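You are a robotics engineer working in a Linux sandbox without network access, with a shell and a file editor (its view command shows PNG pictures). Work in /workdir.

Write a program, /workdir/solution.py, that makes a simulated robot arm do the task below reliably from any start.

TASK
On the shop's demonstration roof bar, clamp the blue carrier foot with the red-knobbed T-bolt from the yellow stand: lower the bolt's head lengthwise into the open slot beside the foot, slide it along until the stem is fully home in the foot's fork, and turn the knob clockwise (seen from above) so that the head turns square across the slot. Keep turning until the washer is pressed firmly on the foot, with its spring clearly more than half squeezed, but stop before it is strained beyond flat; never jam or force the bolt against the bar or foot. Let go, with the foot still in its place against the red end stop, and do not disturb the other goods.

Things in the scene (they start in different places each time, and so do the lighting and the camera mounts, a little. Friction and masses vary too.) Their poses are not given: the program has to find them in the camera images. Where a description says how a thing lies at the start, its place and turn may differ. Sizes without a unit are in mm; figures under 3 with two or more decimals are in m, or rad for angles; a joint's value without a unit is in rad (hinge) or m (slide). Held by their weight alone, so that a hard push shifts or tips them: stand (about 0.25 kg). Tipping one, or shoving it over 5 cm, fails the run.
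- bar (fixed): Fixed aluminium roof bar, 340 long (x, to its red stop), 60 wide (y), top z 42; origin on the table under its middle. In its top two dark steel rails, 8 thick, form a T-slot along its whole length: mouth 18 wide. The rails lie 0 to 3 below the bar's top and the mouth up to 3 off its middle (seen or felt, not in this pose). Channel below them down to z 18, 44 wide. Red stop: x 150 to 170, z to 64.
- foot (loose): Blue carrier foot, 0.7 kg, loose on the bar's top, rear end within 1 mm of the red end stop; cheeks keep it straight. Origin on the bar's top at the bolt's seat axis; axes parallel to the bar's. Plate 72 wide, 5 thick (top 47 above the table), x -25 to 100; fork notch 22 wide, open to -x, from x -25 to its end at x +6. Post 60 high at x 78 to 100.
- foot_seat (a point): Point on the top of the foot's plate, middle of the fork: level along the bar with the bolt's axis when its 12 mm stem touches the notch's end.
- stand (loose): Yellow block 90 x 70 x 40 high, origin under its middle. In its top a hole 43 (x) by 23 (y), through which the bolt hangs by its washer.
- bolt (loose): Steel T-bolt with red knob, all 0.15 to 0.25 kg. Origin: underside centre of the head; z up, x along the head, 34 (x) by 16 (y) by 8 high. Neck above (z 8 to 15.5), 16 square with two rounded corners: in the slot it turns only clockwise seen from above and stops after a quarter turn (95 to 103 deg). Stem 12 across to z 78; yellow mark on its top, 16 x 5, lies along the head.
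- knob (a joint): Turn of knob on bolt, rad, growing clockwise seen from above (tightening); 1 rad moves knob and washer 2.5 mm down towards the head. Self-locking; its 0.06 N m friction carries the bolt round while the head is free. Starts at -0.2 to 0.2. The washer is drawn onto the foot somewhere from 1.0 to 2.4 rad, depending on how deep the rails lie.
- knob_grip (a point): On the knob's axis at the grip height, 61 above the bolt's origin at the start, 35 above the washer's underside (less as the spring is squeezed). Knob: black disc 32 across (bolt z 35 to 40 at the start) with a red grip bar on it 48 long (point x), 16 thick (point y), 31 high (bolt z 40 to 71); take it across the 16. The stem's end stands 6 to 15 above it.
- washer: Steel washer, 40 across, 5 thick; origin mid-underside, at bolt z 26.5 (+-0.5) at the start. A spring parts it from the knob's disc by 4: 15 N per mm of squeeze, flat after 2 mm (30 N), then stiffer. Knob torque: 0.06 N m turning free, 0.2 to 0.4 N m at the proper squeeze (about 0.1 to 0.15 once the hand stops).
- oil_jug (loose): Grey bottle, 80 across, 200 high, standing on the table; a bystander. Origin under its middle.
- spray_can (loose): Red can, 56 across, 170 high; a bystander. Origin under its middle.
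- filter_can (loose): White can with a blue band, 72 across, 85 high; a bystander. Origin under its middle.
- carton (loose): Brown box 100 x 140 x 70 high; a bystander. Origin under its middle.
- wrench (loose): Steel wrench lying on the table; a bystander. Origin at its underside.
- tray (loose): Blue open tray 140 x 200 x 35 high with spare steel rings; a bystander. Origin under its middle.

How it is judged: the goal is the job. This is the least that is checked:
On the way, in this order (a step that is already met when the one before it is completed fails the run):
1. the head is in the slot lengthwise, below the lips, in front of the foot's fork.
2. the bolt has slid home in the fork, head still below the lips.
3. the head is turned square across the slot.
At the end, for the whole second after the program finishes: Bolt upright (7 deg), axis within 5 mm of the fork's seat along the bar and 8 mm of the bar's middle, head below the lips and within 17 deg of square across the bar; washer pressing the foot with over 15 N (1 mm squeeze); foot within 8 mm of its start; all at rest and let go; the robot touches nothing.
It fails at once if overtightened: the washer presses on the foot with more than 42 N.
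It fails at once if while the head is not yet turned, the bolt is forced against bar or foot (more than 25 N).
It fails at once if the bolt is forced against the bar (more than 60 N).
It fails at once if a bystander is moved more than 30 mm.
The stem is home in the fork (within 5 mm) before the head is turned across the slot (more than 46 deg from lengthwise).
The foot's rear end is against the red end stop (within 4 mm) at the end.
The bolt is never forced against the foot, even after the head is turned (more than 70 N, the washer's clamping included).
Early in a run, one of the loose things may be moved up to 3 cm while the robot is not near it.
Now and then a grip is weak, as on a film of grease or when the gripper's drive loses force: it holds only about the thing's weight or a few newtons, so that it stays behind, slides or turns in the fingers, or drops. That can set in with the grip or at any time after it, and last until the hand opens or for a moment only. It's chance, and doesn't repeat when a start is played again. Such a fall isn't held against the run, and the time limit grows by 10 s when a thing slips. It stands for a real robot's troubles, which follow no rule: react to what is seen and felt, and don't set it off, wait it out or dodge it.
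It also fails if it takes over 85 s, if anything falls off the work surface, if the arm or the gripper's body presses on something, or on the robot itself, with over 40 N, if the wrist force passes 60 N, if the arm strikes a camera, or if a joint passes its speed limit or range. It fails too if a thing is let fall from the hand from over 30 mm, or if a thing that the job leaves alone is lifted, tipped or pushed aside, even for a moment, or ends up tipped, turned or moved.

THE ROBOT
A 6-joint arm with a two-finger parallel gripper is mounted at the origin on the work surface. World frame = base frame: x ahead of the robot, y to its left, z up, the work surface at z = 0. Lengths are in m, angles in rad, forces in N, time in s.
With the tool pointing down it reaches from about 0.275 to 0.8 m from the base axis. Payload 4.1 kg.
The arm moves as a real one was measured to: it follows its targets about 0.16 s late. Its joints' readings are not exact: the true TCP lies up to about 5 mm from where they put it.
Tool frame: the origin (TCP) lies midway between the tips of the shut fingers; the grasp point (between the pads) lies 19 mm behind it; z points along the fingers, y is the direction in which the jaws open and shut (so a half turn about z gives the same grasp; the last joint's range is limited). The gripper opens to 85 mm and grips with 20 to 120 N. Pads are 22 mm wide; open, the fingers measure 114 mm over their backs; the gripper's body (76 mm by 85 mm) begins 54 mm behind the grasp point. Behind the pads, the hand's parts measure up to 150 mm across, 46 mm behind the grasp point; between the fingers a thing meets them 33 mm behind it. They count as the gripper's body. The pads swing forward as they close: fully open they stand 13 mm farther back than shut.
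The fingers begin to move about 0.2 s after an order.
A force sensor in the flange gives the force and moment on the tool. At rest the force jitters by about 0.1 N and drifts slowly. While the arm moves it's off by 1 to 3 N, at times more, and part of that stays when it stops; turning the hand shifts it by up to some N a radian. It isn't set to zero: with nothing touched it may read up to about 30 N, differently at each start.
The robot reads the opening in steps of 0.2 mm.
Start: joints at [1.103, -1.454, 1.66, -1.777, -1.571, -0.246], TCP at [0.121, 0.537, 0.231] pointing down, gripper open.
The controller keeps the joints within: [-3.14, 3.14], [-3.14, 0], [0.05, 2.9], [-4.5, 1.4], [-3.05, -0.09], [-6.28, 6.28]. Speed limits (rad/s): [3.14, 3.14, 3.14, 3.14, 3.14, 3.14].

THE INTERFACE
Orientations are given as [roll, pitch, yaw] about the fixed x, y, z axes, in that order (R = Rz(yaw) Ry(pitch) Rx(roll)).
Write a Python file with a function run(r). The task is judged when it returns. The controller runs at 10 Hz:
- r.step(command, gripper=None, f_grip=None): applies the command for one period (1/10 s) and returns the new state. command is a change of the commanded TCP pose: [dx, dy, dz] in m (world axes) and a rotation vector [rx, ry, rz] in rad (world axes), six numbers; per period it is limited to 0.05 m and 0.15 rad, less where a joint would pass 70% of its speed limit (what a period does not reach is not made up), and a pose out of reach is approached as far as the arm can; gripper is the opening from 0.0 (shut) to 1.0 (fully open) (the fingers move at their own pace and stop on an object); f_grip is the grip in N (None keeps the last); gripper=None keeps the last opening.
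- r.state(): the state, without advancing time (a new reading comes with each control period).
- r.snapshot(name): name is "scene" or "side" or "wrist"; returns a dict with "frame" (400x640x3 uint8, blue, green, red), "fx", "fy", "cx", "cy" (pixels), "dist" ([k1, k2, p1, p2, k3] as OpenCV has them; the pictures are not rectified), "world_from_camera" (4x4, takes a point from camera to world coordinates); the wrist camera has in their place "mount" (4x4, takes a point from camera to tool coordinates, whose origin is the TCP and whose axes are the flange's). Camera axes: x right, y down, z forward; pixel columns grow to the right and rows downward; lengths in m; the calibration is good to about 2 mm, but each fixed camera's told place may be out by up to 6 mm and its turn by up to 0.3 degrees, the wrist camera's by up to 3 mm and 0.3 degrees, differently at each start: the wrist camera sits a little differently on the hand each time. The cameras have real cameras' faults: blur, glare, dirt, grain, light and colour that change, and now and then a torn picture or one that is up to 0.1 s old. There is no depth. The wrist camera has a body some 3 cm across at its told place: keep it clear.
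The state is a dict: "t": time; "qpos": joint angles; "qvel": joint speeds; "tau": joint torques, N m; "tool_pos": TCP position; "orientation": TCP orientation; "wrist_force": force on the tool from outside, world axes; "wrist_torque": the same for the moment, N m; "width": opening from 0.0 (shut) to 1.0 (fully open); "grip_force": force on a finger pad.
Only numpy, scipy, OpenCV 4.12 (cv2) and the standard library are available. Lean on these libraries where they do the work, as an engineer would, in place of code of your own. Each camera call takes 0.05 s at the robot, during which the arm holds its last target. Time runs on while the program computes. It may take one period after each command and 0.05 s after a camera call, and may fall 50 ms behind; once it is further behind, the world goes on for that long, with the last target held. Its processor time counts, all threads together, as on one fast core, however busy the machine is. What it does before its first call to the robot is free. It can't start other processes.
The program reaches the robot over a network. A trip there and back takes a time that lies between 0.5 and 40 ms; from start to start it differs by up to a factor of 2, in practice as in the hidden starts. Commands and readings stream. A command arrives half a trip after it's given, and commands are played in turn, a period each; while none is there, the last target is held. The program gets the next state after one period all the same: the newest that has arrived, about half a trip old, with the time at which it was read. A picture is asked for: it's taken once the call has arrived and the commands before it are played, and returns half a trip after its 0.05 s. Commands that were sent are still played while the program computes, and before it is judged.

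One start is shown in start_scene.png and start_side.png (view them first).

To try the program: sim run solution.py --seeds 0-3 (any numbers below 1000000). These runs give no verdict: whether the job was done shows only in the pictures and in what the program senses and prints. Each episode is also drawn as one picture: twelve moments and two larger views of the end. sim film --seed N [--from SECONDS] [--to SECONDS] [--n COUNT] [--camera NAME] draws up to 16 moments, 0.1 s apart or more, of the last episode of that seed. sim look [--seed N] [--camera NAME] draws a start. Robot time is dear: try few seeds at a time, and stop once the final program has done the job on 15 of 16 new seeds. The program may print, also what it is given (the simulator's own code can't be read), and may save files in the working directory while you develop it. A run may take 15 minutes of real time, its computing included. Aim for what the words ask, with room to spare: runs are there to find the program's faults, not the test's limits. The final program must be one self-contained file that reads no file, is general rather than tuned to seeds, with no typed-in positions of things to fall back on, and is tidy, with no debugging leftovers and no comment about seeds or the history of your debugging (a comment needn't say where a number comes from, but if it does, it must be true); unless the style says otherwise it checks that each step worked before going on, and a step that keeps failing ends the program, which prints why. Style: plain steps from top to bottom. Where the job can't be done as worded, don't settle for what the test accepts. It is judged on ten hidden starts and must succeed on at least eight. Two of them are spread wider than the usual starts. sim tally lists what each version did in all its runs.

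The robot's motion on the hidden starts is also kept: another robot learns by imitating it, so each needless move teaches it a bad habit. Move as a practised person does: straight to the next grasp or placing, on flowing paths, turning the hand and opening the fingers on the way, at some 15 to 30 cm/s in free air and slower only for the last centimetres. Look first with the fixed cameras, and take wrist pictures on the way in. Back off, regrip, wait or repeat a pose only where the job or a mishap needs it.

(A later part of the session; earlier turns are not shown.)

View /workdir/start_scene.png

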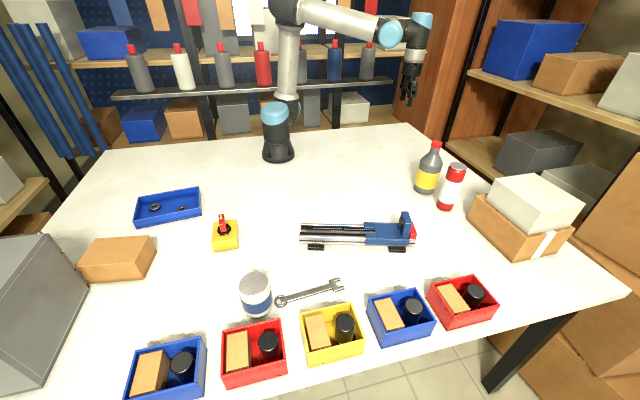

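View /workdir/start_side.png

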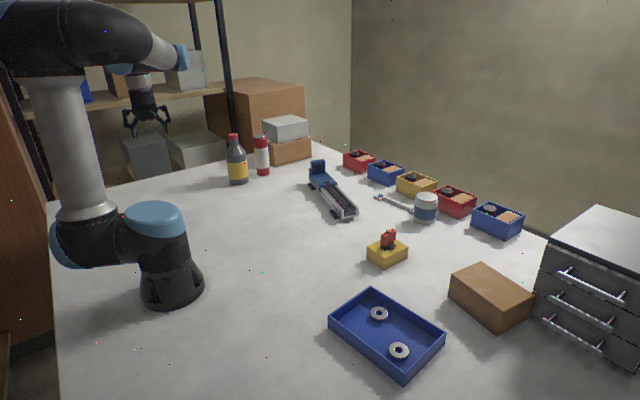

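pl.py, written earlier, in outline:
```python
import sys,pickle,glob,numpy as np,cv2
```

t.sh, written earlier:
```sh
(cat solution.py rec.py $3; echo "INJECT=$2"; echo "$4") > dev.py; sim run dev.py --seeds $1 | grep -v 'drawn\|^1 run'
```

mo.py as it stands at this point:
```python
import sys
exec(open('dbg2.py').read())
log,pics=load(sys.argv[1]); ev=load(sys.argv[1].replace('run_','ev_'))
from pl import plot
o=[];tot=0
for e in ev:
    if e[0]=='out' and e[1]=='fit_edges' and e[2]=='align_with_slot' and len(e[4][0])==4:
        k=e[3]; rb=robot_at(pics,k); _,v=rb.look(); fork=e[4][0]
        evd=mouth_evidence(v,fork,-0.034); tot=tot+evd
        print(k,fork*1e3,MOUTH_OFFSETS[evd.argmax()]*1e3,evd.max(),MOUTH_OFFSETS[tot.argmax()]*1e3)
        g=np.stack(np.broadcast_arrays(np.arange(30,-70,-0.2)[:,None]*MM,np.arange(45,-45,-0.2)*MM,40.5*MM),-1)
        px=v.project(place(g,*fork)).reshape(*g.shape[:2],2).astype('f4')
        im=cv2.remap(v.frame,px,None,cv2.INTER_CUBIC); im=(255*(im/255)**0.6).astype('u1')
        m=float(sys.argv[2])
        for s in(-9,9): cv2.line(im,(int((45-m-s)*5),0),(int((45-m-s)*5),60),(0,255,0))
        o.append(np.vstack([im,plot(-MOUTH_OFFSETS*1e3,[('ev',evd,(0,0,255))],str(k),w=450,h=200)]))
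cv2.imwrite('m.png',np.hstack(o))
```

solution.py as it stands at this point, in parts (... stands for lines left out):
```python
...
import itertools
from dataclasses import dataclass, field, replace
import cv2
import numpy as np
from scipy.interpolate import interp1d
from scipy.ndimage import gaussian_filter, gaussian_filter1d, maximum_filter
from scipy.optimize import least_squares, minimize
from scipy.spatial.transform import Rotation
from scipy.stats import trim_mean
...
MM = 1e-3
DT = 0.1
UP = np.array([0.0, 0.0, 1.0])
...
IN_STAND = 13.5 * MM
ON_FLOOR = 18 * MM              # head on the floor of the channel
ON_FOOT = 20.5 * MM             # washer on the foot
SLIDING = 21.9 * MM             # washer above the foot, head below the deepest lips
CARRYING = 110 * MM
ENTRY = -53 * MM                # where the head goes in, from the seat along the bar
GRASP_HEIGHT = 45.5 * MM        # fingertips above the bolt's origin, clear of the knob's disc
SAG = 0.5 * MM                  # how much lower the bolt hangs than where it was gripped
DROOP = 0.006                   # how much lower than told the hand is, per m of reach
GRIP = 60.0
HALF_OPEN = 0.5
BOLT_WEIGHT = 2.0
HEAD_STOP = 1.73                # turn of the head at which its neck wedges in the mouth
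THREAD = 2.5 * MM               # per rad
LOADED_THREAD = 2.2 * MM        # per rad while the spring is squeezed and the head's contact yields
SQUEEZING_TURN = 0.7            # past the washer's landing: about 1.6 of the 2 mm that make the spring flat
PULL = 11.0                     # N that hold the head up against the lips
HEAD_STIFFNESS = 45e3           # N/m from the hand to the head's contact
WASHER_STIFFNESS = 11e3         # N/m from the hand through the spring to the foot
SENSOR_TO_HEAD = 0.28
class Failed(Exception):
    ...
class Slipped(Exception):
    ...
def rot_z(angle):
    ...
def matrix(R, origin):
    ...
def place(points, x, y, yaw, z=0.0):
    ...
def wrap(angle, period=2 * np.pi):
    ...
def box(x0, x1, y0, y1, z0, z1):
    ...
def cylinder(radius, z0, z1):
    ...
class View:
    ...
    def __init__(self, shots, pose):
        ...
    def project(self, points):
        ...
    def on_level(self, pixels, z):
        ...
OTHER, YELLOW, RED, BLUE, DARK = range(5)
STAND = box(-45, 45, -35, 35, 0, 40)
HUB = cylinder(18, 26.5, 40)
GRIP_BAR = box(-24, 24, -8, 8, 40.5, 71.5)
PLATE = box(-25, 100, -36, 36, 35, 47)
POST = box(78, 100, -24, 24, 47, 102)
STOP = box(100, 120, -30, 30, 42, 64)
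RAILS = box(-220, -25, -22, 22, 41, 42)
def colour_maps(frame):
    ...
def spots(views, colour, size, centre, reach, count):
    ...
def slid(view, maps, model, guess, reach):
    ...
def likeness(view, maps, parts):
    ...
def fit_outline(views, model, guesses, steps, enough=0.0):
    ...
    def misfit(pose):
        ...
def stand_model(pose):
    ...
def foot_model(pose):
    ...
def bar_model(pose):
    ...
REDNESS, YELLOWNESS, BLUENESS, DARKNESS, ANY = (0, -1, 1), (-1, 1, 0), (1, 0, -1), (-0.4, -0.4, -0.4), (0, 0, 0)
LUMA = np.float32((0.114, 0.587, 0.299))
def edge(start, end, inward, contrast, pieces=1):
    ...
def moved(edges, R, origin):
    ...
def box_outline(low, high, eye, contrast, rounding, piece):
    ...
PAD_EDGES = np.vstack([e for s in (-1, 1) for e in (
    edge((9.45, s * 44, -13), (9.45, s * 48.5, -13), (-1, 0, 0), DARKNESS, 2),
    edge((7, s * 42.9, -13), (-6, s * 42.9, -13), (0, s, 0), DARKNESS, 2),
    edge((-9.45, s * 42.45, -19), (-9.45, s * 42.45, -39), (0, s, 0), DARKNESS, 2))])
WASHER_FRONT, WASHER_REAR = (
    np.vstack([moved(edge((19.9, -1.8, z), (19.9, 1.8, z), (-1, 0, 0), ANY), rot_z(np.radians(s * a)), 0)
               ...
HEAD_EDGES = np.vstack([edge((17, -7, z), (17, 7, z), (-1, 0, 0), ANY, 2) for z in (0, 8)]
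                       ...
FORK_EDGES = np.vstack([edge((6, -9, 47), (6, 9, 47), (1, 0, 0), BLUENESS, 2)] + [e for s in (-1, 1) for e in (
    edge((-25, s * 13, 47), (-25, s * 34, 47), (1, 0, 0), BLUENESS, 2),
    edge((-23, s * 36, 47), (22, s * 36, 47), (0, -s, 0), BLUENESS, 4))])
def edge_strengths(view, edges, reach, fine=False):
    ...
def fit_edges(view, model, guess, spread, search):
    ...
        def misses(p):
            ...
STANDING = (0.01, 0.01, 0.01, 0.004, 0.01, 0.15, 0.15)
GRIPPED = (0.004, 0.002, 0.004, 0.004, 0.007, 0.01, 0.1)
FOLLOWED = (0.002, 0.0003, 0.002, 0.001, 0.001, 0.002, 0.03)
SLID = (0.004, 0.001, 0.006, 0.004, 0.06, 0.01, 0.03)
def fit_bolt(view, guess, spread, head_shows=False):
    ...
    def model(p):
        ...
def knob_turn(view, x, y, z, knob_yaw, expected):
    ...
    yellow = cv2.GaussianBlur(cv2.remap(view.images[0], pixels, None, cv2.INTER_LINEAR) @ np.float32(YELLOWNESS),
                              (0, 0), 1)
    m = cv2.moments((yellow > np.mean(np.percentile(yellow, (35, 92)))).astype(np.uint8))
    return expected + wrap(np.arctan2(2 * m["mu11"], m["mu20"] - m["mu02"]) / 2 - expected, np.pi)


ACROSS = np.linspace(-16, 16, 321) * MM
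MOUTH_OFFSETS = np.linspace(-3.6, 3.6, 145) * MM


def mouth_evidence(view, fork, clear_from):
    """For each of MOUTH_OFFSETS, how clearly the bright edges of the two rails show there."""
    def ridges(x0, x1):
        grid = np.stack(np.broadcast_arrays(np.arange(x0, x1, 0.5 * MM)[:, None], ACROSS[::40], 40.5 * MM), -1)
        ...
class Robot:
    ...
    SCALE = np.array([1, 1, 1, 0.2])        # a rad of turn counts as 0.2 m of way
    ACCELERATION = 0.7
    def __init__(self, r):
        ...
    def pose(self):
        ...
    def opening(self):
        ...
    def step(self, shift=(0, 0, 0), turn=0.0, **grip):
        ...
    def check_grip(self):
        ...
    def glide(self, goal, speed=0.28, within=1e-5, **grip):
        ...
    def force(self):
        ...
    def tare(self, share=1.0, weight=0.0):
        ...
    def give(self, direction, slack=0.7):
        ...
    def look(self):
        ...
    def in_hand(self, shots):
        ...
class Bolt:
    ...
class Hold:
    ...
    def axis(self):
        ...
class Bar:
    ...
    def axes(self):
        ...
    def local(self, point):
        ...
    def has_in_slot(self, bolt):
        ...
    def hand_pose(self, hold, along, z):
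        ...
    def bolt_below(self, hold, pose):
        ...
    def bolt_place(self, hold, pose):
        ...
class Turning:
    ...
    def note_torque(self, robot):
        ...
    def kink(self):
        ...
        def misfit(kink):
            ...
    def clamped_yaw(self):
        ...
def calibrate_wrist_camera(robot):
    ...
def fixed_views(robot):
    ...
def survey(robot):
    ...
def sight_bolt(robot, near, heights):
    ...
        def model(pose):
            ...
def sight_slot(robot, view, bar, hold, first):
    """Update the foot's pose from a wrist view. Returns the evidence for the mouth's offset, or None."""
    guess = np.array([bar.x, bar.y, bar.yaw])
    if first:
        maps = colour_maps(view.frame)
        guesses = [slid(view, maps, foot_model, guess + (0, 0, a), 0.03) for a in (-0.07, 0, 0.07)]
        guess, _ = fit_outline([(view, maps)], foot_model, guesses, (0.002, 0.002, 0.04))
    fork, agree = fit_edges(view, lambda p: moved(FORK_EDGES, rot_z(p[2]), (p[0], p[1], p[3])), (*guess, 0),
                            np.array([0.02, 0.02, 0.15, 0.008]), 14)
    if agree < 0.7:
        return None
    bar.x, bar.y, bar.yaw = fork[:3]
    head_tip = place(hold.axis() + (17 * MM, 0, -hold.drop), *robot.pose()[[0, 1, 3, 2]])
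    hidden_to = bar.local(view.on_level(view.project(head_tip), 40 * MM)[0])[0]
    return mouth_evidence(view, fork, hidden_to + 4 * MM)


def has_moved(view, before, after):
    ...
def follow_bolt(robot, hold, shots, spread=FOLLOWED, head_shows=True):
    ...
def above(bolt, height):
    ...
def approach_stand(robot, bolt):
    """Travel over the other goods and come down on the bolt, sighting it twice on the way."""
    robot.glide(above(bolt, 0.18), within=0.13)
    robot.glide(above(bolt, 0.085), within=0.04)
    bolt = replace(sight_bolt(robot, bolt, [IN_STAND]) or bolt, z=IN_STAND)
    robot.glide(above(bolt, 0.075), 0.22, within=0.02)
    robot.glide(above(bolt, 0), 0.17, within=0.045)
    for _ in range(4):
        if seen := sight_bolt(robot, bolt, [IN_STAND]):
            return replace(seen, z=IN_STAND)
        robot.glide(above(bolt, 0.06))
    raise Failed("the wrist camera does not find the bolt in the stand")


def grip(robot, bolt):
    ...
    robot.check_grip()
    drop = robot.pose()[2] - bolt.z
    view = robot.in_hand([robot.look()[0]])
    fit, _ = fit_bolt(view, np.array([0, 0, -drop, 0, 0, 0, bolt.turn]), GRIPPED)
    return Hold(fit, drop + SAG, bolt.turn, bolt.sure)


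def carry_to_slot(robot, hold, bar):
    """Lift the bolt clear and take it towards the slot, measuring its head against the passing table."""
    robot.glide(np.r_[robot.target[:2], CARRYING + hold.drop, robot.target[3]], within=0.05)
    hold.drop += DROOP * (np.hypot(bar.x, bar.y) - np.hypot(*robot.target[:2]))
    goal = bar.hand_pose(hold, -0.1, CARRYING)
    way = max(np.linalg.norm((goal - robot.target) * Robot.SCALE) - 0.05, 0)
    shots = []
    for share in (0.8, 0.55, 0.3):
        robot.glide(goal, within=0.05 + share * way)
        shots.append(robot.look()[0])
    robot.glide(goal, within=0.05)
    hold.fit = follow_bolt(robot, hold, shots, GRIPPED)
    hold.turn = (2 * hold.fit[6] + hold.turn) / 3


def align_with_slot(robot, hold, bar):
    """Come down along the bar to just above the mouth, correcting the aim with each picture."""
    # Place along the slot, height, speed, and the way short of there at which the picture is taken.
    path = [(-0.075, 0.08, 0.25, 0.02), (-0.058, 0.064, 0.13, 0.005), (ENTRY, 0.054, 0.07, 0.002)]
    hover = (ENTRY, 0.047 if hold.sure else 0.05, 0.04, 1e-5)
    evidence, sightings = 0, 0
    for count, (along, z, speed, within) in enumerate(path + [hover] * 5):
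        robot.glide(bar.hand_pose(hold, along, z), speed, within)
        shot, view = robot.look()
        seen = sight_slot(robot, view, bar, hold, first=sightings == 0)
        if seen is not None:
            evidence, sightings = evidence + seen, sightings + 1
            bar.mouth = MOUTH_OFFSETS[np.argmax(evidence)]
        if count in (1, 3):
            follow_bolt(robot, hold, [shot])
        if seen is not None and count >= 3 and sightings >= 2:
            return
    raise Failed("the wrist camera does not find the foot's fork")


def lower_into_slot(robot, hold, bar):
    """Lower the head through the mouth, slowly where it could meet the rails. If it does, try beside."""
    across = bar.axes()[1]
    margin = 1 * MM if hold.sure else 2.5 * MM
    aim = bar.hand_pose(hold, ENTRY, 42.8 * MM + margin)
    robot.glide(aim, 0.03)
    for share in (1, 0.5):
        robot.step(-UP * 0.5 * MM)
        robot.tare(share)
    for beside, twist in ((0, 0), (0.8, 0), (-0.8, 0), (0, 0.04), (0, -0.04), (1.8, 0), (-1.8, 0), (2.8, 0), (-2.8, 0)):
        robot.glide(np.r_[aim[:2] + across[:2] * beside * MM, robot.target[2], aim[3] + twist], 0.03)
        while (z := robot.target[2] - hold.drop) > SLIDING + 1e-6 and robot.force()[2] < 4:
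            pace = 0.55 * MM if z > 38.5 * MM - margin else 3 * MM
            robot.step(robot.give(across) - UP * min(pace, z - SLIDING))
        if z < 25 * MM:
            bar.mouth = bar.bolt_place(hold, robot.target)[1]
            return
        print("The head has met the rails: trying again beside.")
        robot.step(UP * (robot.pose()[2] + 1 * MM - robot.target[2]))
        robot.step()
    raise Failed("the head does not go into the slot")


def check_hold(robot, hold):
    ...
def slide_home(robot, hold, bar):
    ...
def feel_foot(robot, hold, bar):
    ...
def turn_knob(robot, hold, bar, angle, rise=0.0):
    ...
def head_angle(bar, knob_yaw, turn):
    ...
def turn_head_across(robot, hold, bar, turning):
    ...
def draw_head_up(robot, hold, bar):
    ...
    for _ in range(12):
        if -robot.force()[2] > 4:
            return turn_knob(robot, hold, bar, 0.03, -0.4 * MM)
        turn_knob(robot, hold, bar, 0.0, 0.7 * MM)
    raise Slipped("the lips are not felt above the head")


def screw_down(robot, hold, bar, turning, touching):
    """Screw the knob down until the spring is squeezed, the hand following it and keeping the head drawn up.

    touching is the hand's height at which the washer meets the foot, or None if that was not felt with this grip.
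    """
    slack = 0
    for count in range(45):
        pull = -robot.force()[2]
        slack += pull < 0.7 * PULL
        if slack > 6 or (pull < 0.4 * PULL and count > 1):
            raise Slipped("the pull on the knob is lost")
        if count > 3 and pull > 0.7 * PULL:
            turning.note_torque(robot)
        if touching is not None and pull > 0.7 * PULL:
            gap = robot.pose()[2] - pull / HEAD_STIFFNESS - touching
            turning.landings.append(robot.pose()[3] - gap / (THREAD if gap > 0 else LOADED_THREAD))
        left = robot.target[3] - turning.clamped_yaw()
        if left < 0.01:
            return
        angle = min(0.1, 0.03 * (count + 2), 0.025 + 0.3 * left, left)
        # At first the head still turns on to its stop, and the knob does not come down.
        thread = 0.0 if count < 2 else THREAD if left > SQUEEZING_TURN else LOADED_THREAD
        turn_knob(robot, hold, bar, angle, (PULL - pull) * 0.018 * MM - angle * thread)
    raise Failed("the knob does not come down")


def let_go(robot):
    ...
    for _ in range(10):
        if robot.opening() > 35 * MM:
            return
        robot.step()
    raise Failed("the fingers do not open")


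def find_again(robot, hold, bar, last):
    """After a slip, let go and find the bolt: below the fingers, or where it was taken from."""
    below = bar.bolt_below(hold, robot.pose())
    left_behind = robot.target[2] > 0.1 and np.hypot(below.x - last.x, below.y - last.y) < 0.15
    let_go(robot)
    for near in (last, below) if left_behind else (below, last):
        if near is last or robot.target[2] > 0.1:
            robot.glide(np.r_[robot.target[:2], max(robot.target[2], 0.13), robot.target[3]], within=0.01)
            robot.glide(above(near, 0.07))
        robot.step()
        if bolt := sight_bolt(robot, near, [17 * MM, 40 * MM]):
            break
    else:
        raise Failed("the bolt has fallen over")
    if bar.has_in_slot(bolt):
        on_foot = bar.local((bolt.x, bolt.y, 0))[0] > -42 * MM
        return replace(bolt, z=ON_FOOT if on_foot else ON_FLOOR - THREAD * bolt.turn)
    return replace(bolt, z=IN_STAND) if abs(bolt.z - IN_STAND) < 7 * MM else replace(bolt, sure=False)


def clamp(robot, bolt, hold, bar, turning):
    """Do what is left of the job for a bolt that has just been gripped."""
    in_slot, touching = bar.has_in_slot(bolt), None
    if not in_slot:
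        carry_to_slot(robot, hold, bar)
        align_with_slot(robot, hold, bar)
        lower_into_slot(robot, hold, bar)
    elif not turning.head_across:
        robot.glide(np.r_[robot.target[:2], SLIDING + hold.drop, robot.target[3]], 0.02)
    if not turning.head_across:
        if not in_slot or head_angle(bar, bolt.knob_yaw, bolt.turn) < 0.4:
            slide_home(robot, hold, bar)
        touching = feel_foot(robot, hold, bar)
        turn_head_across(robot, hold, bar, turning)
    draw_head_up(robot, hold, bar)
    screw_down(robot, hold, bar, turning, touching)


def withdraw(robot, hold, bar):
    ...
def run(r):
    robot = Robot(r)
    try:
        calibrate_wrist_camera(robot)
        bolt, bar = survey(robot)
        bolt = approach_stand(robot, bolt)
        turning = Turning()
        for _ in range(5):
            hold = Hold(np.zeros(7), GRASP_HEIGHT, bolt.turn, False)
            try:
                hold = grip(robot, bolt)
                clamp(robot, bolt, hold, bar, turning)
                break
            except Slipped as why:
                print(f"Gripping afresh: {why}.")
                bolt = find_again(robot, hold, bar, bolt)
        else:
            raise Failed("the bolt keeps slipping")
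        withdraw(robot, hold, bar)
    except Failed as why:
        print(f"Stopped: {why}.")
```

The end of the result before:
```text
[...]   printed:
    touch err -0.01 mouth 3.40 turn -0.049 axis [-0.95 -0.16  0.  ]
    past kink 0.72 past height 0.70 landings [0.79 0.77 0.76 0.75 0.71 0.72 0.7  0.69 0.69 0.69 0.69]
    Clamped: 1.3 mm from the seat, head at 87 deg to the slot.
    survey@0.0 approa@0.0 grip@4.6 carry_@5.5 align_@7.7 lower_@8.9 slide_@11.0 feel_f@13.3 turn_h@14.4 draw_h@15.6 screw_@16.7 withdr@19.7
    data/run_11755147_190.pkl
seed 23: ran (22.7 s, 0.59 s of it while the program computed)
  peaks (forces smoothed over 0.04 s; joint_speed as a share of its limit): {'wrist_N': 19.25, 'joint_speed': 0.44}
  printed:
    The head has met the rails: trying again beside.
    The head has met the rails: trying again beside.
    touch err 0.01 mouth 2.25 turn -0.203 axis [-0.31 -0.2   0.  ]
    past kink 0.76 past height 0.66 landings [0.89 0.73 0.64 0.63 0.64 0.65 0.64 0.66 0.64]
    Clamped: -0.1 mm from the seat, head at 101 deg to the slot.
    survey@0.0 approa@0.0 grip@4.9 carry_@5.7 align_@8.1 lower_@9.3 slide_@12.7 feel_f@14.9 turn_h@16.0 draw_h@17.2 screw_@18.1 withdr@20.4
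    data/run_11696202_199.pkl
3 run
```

```bash
cd /workdir && cat > aim.py <<'E'
exec(open('dbg2.py').read())
for f in sorted(glob.glob('old/ev_*')+glob.glob('data/ev_*')):
    ev=load(f); log,pics=load(f.replace('ev_','run_'))
    E=[e[4][0] for e in ev if e[0]=='out' and e[1]=='fit_edges' and e[2]=='align_with_slot' and len(e[4][0])==4]
    B=[e[4][0] for e in ev if e[0]=='out' and e[1]=='fit_bolt' and e[2]=='carry_to_slot']
    S=[s for s in log if s['phase']=='screw_down'][5:]; Lw=[s for s in log if s['phase']=='lower_into_slot']
    if len(S)<12 or not E or any(s['phase']=='find_again' for s in log): continue
    fk=E[-1]; u=rot_z(fk[2])[:2,1]; s0=Lw[4]; T0=s0['wrist_torque']
    fa=lambda s:(lambda m:np.array([-m[1],m[0]])/.28@u)(s['wrist_torque']-T0)
    y=np.array([(s['tool_pos'][:2]-fk[:2])@u*1e3 for s in S]); F=np.array([fa(s) for s in S]); a=np.array([s['orientation'][2]-fk[2] for s in S])
    ax=Hold(B[-1],0,0,True).axis()*1e3
    pred=y+np.sin(a)*ax[0]+np.cos(a)*ax[1]-F/7
    A=np.c_[np.ones(len(a)),-np.sin(a),-np.cos(a)]; c=np.linalg.lstsq(np.vstack([A,[[0,.2,0],[0,0,.5]]]),np.r_[y-F/7,.2*ax[0],.5*ax[1]],rcond=None)[0]
    a0=s0['orientation'][2]-fk[2]; y0=(s0['tool_pos'][:2]-fk[:2])@u*1e3
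    aim=y0+np.sin(a0)*ax[0]+np.cos(a0)*ax[1]
    print(f[-16:-4],'turn %5.2f aim %5.2f wedge %5.2f sd %.2f err %5.2f | fit c'%(-wrap(a0),aim,pred.mean(),pred.std(),aim-pred.mean()),c,'ax',ax[:2],'err2 %5.2f'%(y0+np.sin(a0)*c[1]+np.cos(a0)*c[2]-c[0]),'yaws',np.array([e[2]-fk[2] for e in E])*1e3, 'r %.2f'%np.hypot(*fk[:2]))
E
python3 aim.py; python3 mo.py data/run_11696202_199.pkl 2.25
```

View /workdir/m.png

```text
11643166_188 turn  0.16 aim -1.58 wedge -1.06 sd 0.18 err -0.52 | fit c [-1.31 -0.73  0.22] ax [-0.91 -0.14] err2  0.05 yaws [0.85 5.16 1.21 0.00] r 0.62
11696202_199 turn -0.20 aim  3.17 wedge  2.79 sd 0.13 err  0.38 | fit c [2.34 0.06 0.20] ax [-0.31 -0.20] err2  1.30 yaws [18.51  3.81  0.33  0.00] r 0.62
11755147_190 turn -0.05 aim  3.54 wedge  4.40 sd 0.13 err -0.86 | fit c [ 4.34 -1.11 -0.09] ax [-0.95 -0.16] err2 -0.74 yaws [ 3.94  1.67 -0.45  0.00] r 0.64
11574489_291 turn -0.12 aim  2.94 wedge  3.29 sd 0.07 err -0.35 | fit c [ 3.03 -0.22 -0.14] ax [-0.48 -0.31] err2  0.11 yaws [11.08  1.65  0.00] r 0.63
11579364_295 turn -0.07 aim -1.16 wedge -0.64 sd 0.10 err -0.52 | fit c [-0.91 -0.42  0.00] ax [-0.67 -0.25] err2  0.02 yaws [-3.99  1.30  0.00] r 0.69
11651603_299 turn -0.08 aim -1.57 wedge -1.39 sd 0.27 err -0.18 | fit c [-1.43 -0.11 -0.18] ax [-0.54 -0.21] err2 -0.07 yaws [9.76 0.64 0.00] r 0.65
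11663568_175 turn -0.11 aim -1.55 wedge -1.89 sd 0.24 err  0.34 | fit c [-1.96  0.94  0.03] ax [0.30 0.16] err2  0.36 yaws [26.29  2.93  0.00] r 0.67
11697061_306 turn  0.07 aim -1.02 wedge -0.79 sd 0.16 err -0.23 | fit c [-0.81 -0.23 -0.14] ax [-0.49 -0.15] err2 -0.21 yaws [1.86 0.64 0.00] r 0.65
11819741_310 turn -0.03 aim  1.00 wedge  0.63 sd 0.26 err  0.38 | fit c [ 1.08  1.27 -0.49] ax [0.93 0.10] err2 -0.65 yaws [-10.72  -2.67   0.00] r 0.67
11873668_295 turn -0.02 aim  2.34 wedge  2.52 sd 0.13 err -0.18 | fit c [ 2.39 -0.31  0.08] ax [-0.18 -0.10] err2  0.13 yaws [17.04  3.16  0.00] r 0.52
11965065_297 turn  0.16 aim -0.56 wedge  0.03 sd 0.16 err -0.59 | fit c [-0.29 -0.91  0.24] ax [-0.74 -0.18] err2  0.17 yaws [8.25 0.40 0.00] r 0.59
9 [ 576.45  228.78 1357.56   -0.39] 3.0000000000000004 4.0807530398137395 3.0000000000000004
10 [ 576.53  227.46 1342.86    1.01] 3.3000000000000003 4.8997187360824626 3.2000000000000006
11 [ 575.72  227.94 1339.38    3.60] 2.7000000000000006 4.980678165850712 3.0000000000000004
12 [ 575.70  227.93 1339.05    3.51] 2.7000000000000006 5.115823934075651 2.9500000000000006
```

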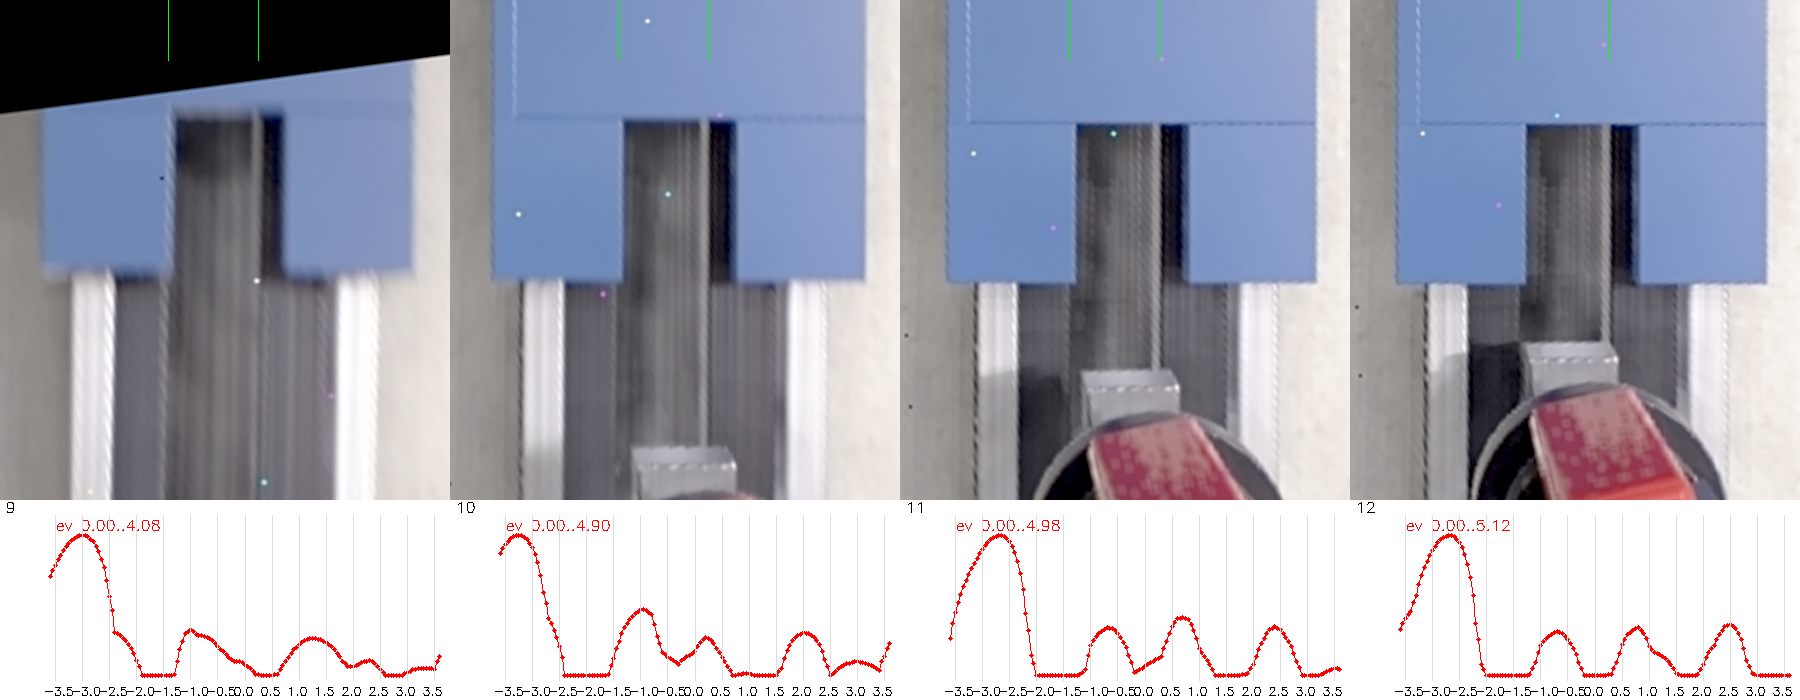

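```bash
cd /workdir && python3 - <<'E'
s=open('solution.py').read()
def rep(a,b):
    global s
    assert s.count(a)==1,(s.count(a),a); s=s.replace(a,b)
rep('''    bar.x, bar.y, bar.yaw = fork[:3]
''','''    # The picture gives the direction of the seat far better than its distance: that comes from the bolt's height.
    seat = view.project((fork[0], fork[1], fork[3] + 47 * MM))
    bar.x, bar.y, _ = view.on_level(seat, 47 * MM + hold.drop + hold.fit[2])[0]
    bar.yaw = fork[2]
''')
rep("evidence, sightings = evidence + seen, sightings + 1","evidence, sightings = 0.5 * evidence + seen, sightings + 1")
open('solution.py','w').write(s)
E
bash t.sh 23-26 None; python3 aim.py | head -8
```

```text
seed 23: ran (21.52 s, 0.51 s of it while the program computed)
  peaks (forces smoothed over 0.04 s; joint_speed as a share of its limit): {'wrist_N': 18.51, 'joint_speed': 0.44}
  printed:
    touch err -0.04 mouth 2.84 turn -0.202 axis [-0.25 -0.17  0.  ]
    past kink 0.69 past height 0.71 landings [0.95 0.78 0.7  0.69 0.71 0.7  0.7  0.7  0.71]
    Clamped: 0.6 mm from the seat, head at 99 deg to the slot.
    survey@0.0 approa@0.0 grip@4.7 carry_@5.6 align_@8.0 lower_@9.2 slide_@11.2 feel_f@13.6 turn_h@14.7 draw_h@15.8 screw_@16.7 withdr@19.2
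    data/run_11696202_188.pkl
seed 24: ran (21.88 s, 0.29 s of it while the program computed)
  peaks (forces smoothed over 0.04 s; joint_speed as a share of its limit): {'wrist_N': 12.99, 'joint_speed': 0.44}
  printed:
    touch err 0.06 mouth 0.50 turn 0.052 axis [ 0.03 -0.04  0.  ]
    past kink 0.60 past height 0.78 landings [1.05 0.92 0.84 0.83 0.82 0.8  0.8  0.79 0.78 0.8  0.78]
    Clamped: -1.0 mm from the seat, head at 100 deg to the slot.
    survey@0.0 approa@0.0 grip@4.6 carry_@5.5 align_@7.7 lower_@8.8 slide_@10.9 feel_f@13.3 turn_h@14.4 draw_h@15.6 screw_@16.5 withdr@19.6
    data/run_11770115_194.pkl
seed 25: ran (21.09 s, 0.28 s of it while the program computed)
  peaks (forces smoothed over 0.04 s; joint_speed as a share of its limit): {'wrist_N': 23.1, 'joint_speed': 0.44}
  printed:
    touch err -0.25 mouth -1.50 turn -0.049 axis [-0.91  0.06  0.  ]
    past kink 0.77 past height 0.62 landings [0.88 0.71 0.64 0.62 0.63 0.64 0.63 0.64 0.63 0.62 0.62]
    Clamped: 0.1 mm from the seat, head at 100 deg to the slot.
    survey@0.0 approa@0.0 grip@3.9 carry_@4.8 align_@6.5 lower_@7.7 slide_@9.7 feel_f@12.1 turn_h@13.2 draw_h@14.4 screw_@15.6 withdr@18.8
    data/run_11706049_186.pkl
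seed 26: ran (20.77 s, 0.37 s of it while the program computed)
  peaks (forces smoothed over 0.04 s; joint_speed as a share of its limit): {'wrist_N': 15.92, 'joint_speed': 0.44}
  printed:
    touch err 0.06 mouth 0.77 turn -0.072 axis [ 0.06 -0.04  0.  ]
    past kink 0.62 past height 0.77 landings [0.97 0.84 0.79 0.78 0.79 0.76 0.74 0.75 0.77 0.77]
    Clamped: -0.6 mm from the seat, head at 100 deg to the slot.
    survey@0.0 approa@0.0 grip@4.0 carry_@5.0 align_@6.8 lower_@7.9 slide_@10.0 feel_f@12.4 turn_h@13.5 draw_h@14.7 screw_@15.6 withdr@18.5
    data/run_11737432_182.pkl
4 run
11643166_188 turn  0.16 aim -1.58 wedge -1.06 sd 0.18 err -0.52 | fit c [-1.31 -0.73  0.22] ax [-0.91 -0.14] err2  0.05 yaws [0.85 5.16 1.21 0.00] r 0.62
11696202_188 turn -0.20 aim  2.53 wedge  2.78 sd 0.13 err -0.26 | fit c [2.50 0.09 0.05] ax [-0.25 -0.17] err2  0.31 yaws [15.41  2.65  0.44  0.00] r 0.62
11696202_199 turn -0.20 aim  3.17 wedge  2.79 sd 0.13 err  0.38 | fit c [2.34 0.06 0.20] ax [-0.31 -0.20] err2  1.30 yaws [18.51  3.81  0.33  0.00] r 0.62
11706049_186 turn -0.05 aim -1.52 wedge -1.59 sd 0.24 err  0.07 | fit c [-1.66 -0.54  0.17] ax [-0.91  0.06] err2  0.27 yaws [2.87 0.46 0.40 0.00] r 0.55
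11737432_182 turn -0.07 aim  0.66 wedge  0.72 sd 0.23 err -0.06 | fit c [0.60 0.45 0.07] ax [ 0.06 -0.04] err2  0.20 yaws [-4.16  1.09  1.00  0.00] r 0.59
11755147_190 turn -0.05 aim  3.54 wedge  4.40 sd 0.13 err -0.86 | fit c [ 4.34 -1.11 -0.09] ax [-0.95 -0.16] err2 -0.74 yaws [ 3.94  1.67 -0.45  0.00] r 0.64
11770115_194 turn  0.05 aim  0.55 wedge  0.81 sd 0.11 err -0.26 | fit c [ 0.93  0.19 -0.18] ax [ 0.03 -0.04] err2 -0.53 yaws [-8.50  0.75  1.69  0.00] r 0.62
11574489_291 turn -0.12 aim  2.94 wedge  3.29 sd 0.07 err -0.35 | fit c [ 3.03 -0.22 -0.14] ax [-0.48 -0.31] err2  0.11 yaws [11.08  1.65  0.00] r 0.63
```

```bash
cd /workdir && sed -i 's/np.linspace(-3.6, 3.6, 145)/np.linspace(-4.5, 4.5, 181)/' solution.py && cat > prof.py <<'E'
import sys,pickle,numpy as np,cv2
from pl import plot
o=[]
for f in sys.argv[1:]:
    log,pics=pickle.load(open(f,'rb'))
    t=np.array([s['t'] for s in log]);p=np.array([s['tool_pos'] for s in log]);y=np.unwrap([s['orientation'][2] for s in log])
    v=np.linalg.norm(np.diff(p,axis=0),axis=1)/np.diff(t)
    o.append(plot(t[1:],[('v',v,(0,0,255)),('z',p[1:,2],(255,0,0)),('yaw',y[1:],(0,150,0))],f,w=1800,h=330))
    print(f,'gaps',[(round(a,1),round(b,2)) for a,b in zip(t,np.diff(t)) if b>0.17])
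    ph=[s['phase'] for s in log]; F=np.array([s['wrist_force'] for s in log]); i0=ph.index('lower_into_slot')
    print({q:round(float(np.linalg.norm(F[[i for i,x in enumerate(ph) if x==q]]-F[i0],axis=1).max()),1) for q in dict.fromkeys(ph)})
cv2.imwrite('m.png',np.vstack(o))
E
python3 prof.py data/run_11706049_186.pkl data/run_11770115_194.pkl data/run_11737432_182.pkl
```

View /workdir/m.png

```text
data/run_11706049_186.pkl gaps [(np.float64(19.3), np.float64(0.21))]
{'approach_stand': 4.0, 'grip': 6.0, 'carry_to_slot': 4.0, 'align_with_slot': 2.1, 'lower_into_slot': 1.2, 'slide_home': 8.4, 'feel_foot': 8.5, 'turn_head_across': 2.7, 'draw_head_up': 23.1, 'screw_down': 19.3, 'withdraw': 9.3}
data/run_11770115_194.pkl gaps [(np.float64(4.1), np.float64(0.2))]
{'approach_stand': 5.9, 'grip': 5.4, 'carry_to_slot': 6.8, 'align_with_slot': 2.1, 'lower_into_slot': 1.6, 'slide_home': 11.8, 'feel_foot': 7.8, 'turn_head_across': 3.9, 'draw_head_up': 12.6, 'screw_down': 15.6, 'withdraw': 12.7}
data/run_11737432_182.pkl gaps [(np.float64(4.0), np.float64(0.22)), (np.float64(7.0), np.float64(0.22))]
{'approach_stand': 5.2, 'grip': 5.8, 'carry_to_slot': 4.1, 'align_with_slot': 1.9, 'lower_into_slot': 1.8, 'slide_home': 10.6, 'feel_foot': 9.5, 'turn_head_across': 4.2, 'draw_head_up': 14.2, 'screw_down': 13.9, 'withdraw': 9.8}
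```

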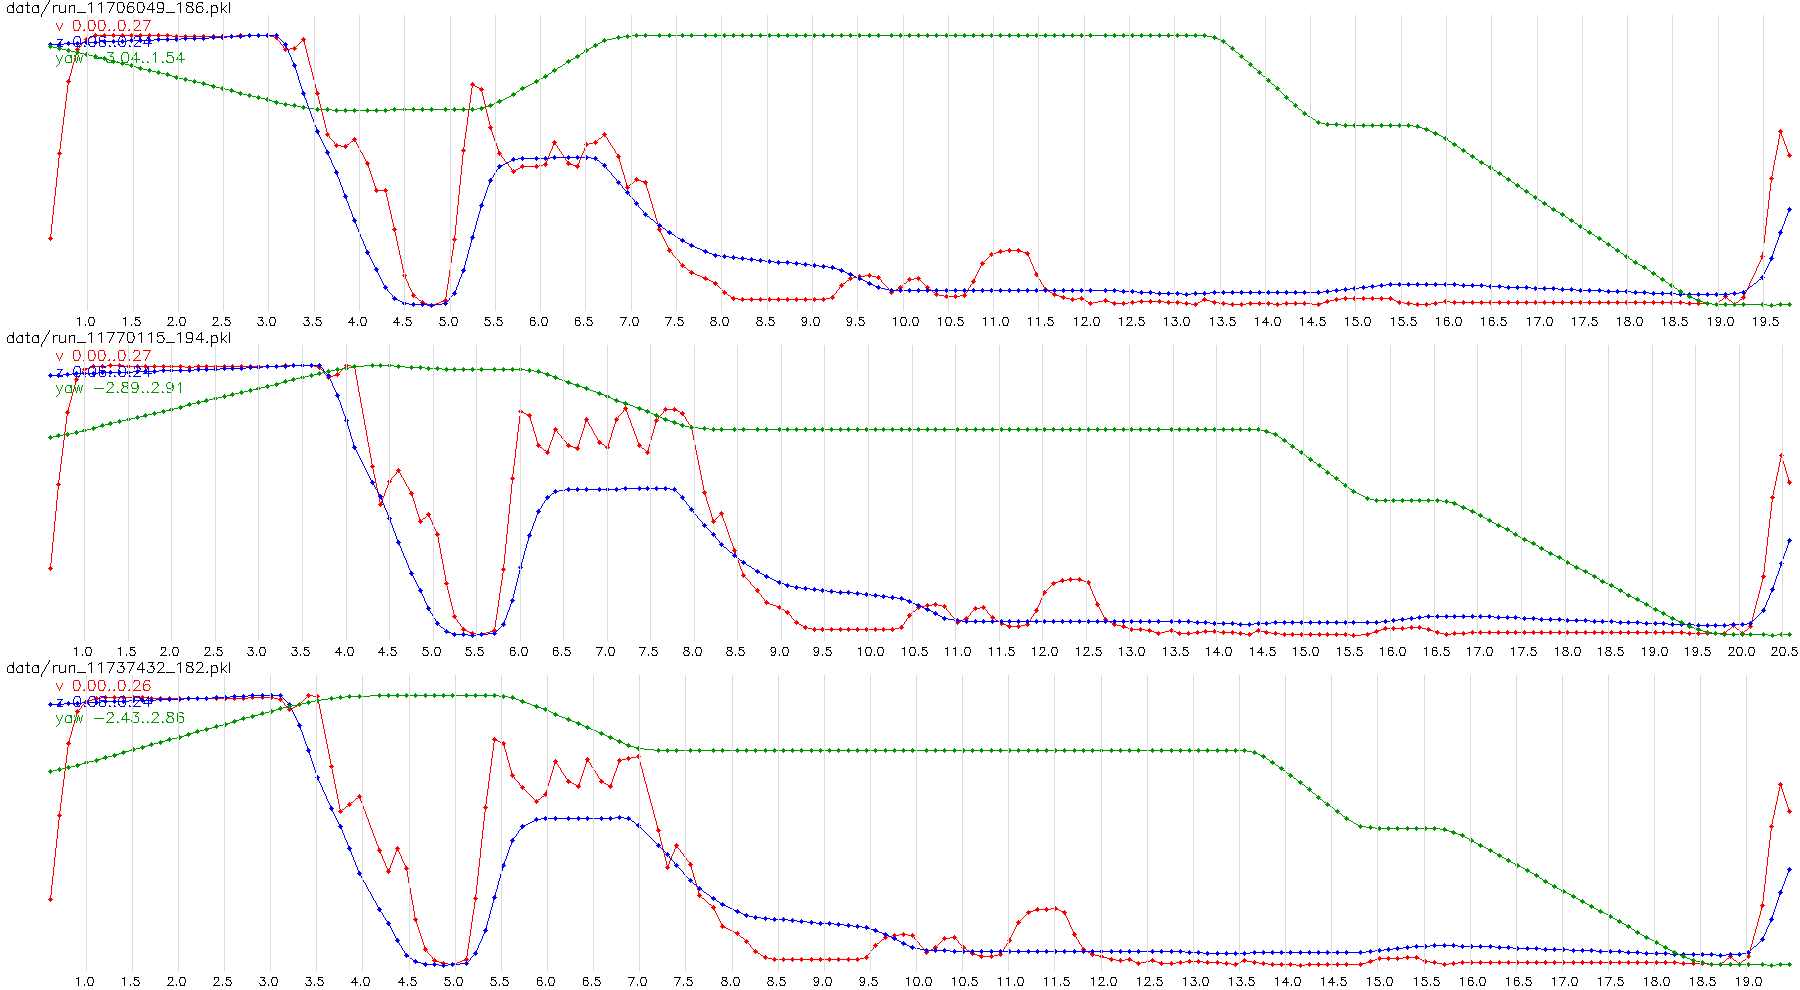

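```bash
cd /workdir && python3 - <<'E'
s=open('solution.py').read()
def rep(a,b):
    global s
    assert s.count(a)==1,(s.count(a),a); s=s.replace(a,b)
rep('''    robot.glide(above(bolt, 0.18), within=0.13)
''','''    high = above(bolt, 0.18)
    if np.linalg.norm(np.linspace(robot.target, high, 20)[:, :2], axis=1).min() < 0.3:
        # The straight way would pass too near the base: swing round it.
        bearing = (np.arctan2(robot.target[1], robot.target[0]) + np.arctan2(bolt.y, bolt.x)) / 2
        robot.glide(np.r_[0.38 * rot_z(bearing)[:2, 0], (robot.target[2:] + high[2:]) / 2], within=0.08)
    robot.glide(high, within=0.13)
''')
open('solution.py','w').write(s)
E
OFF='_sv=survey
def survey(robot):
    b,bar=_sv(robot); return replace(b,x=b.x-0.022,y=b.y+0.021,knob_yaw=b.knob_yaw+0.3),bar'
bash t.sh 12 None "" "$OFF"; bash t.sh 27 "[('align_with_slot',8,0.2,999)]";  bash t.sh 28 "[('carry_to_slot',3,0.189,999)]"
```

```text
seed 12: ran (21.92 s, 0.32 s of it while the program computed)
  peaks (forces smoothed over 0.04 s; joint_speed as a share of its limit): {'wrist_N': 17.26, 'joint_speed': 0.44}
  printed:
    touch err -0.14 mouth -1.30 turn 0.069 axis [-0.5  -0.18  0.  ]
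    past kink 0.73 past height 0.71 landings [0.94 0.79 0.71 0.72 0.7  0.71 0.7  0.7  0.7  0.71]
    Clamped: -0.5 mm from the seat, head at 101 deg to the slot.
    survey@0.0 approa@0.0 grip@4.7 carry_@5.6 align_@7.9 lower_@9.1 slide_@11.2 feel_f@13.5 turn_h@14.7 draw_h@15.9 screw_@16.8 withdr@19.6
    data/run_11697061_194.pkl
seed 27: ran (17.93 s, 0.3 s of it while the program computed)
  peaks (forces smoothed over 0.04 s; joint_speed as a share of its limit): {'wrist_N': 44.31, 'joint_speed': 0.36}
  printed:
    INJECT align_with_slot 8 0.2 999 t=8.1
    The bolt has moved in the fingers by -14.2 mm in height.
    The head has met the rails: trying again beside.
    The head has met the rails: trying again beside.
    The head has met the rails: trying again beside.
    The head has met the rails: trying again beside.
    The head has met the rails: trying again beside.
    The head has met the rails: trying again beside.
    The head has met the rails: trying again beside.
    The head has met the rails: trying again beside.
    The head has met the rails: trying again beside.
    Stopped: the head does not go into the slot.
    survey@0.0 approa@0.0 grip@4.4 carry_@5.4 align_@7.3 lower_@8.5
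    data/run_11819064_156.pkl
seed 28: ran (32.04 s, 0.73 s of it while the program computed)
  peaks (forces smoothed over 0.04 s; joint_speed as a share of its limit): {'wrist_N': 14.28, 'joint_speed': 0.44}
  printed:
    INJECT carry_to_slot 3 0.189 999 t=5.6
    The bolt has moved in the fingers by -26.5 mm in height.
    The bolt has moved in the fingers by -7.6 mm in height.
    The bolt has moved in the fingers by 5.5 mm in height.
    The bolt has moved in the fingers by -17.4 mm in height.
    Gripping afresh: the bolt's height in the hand is not known well enough.
    touch err 0.07 mouth 2.75 turn 0.189 axis [-0.05  0.04  0.  ]
    past kink 0.60 past height 0.81 landings [1.08 0.93 0.84 0.82 0.82 0.8  0.79 0.8  0.82 0.82]
    Clamped: -1.0 mm from the seat, head at 101 deg to the slot.
    survey@0.0 approa@0.0 grip@4.5 carry_@5.4 align_@7.6 lower_@8.8 slide_@11.6 find_a@11.6 grip@14.8 carry_@16.2 align_@18.4 lower_@19.5 slide_@21.5 feel_f@24.0 turn_h@25.0 draw_h@26.2 screw_@27.1 withdr@29.8
    data/run_11602175_283.pkl
```

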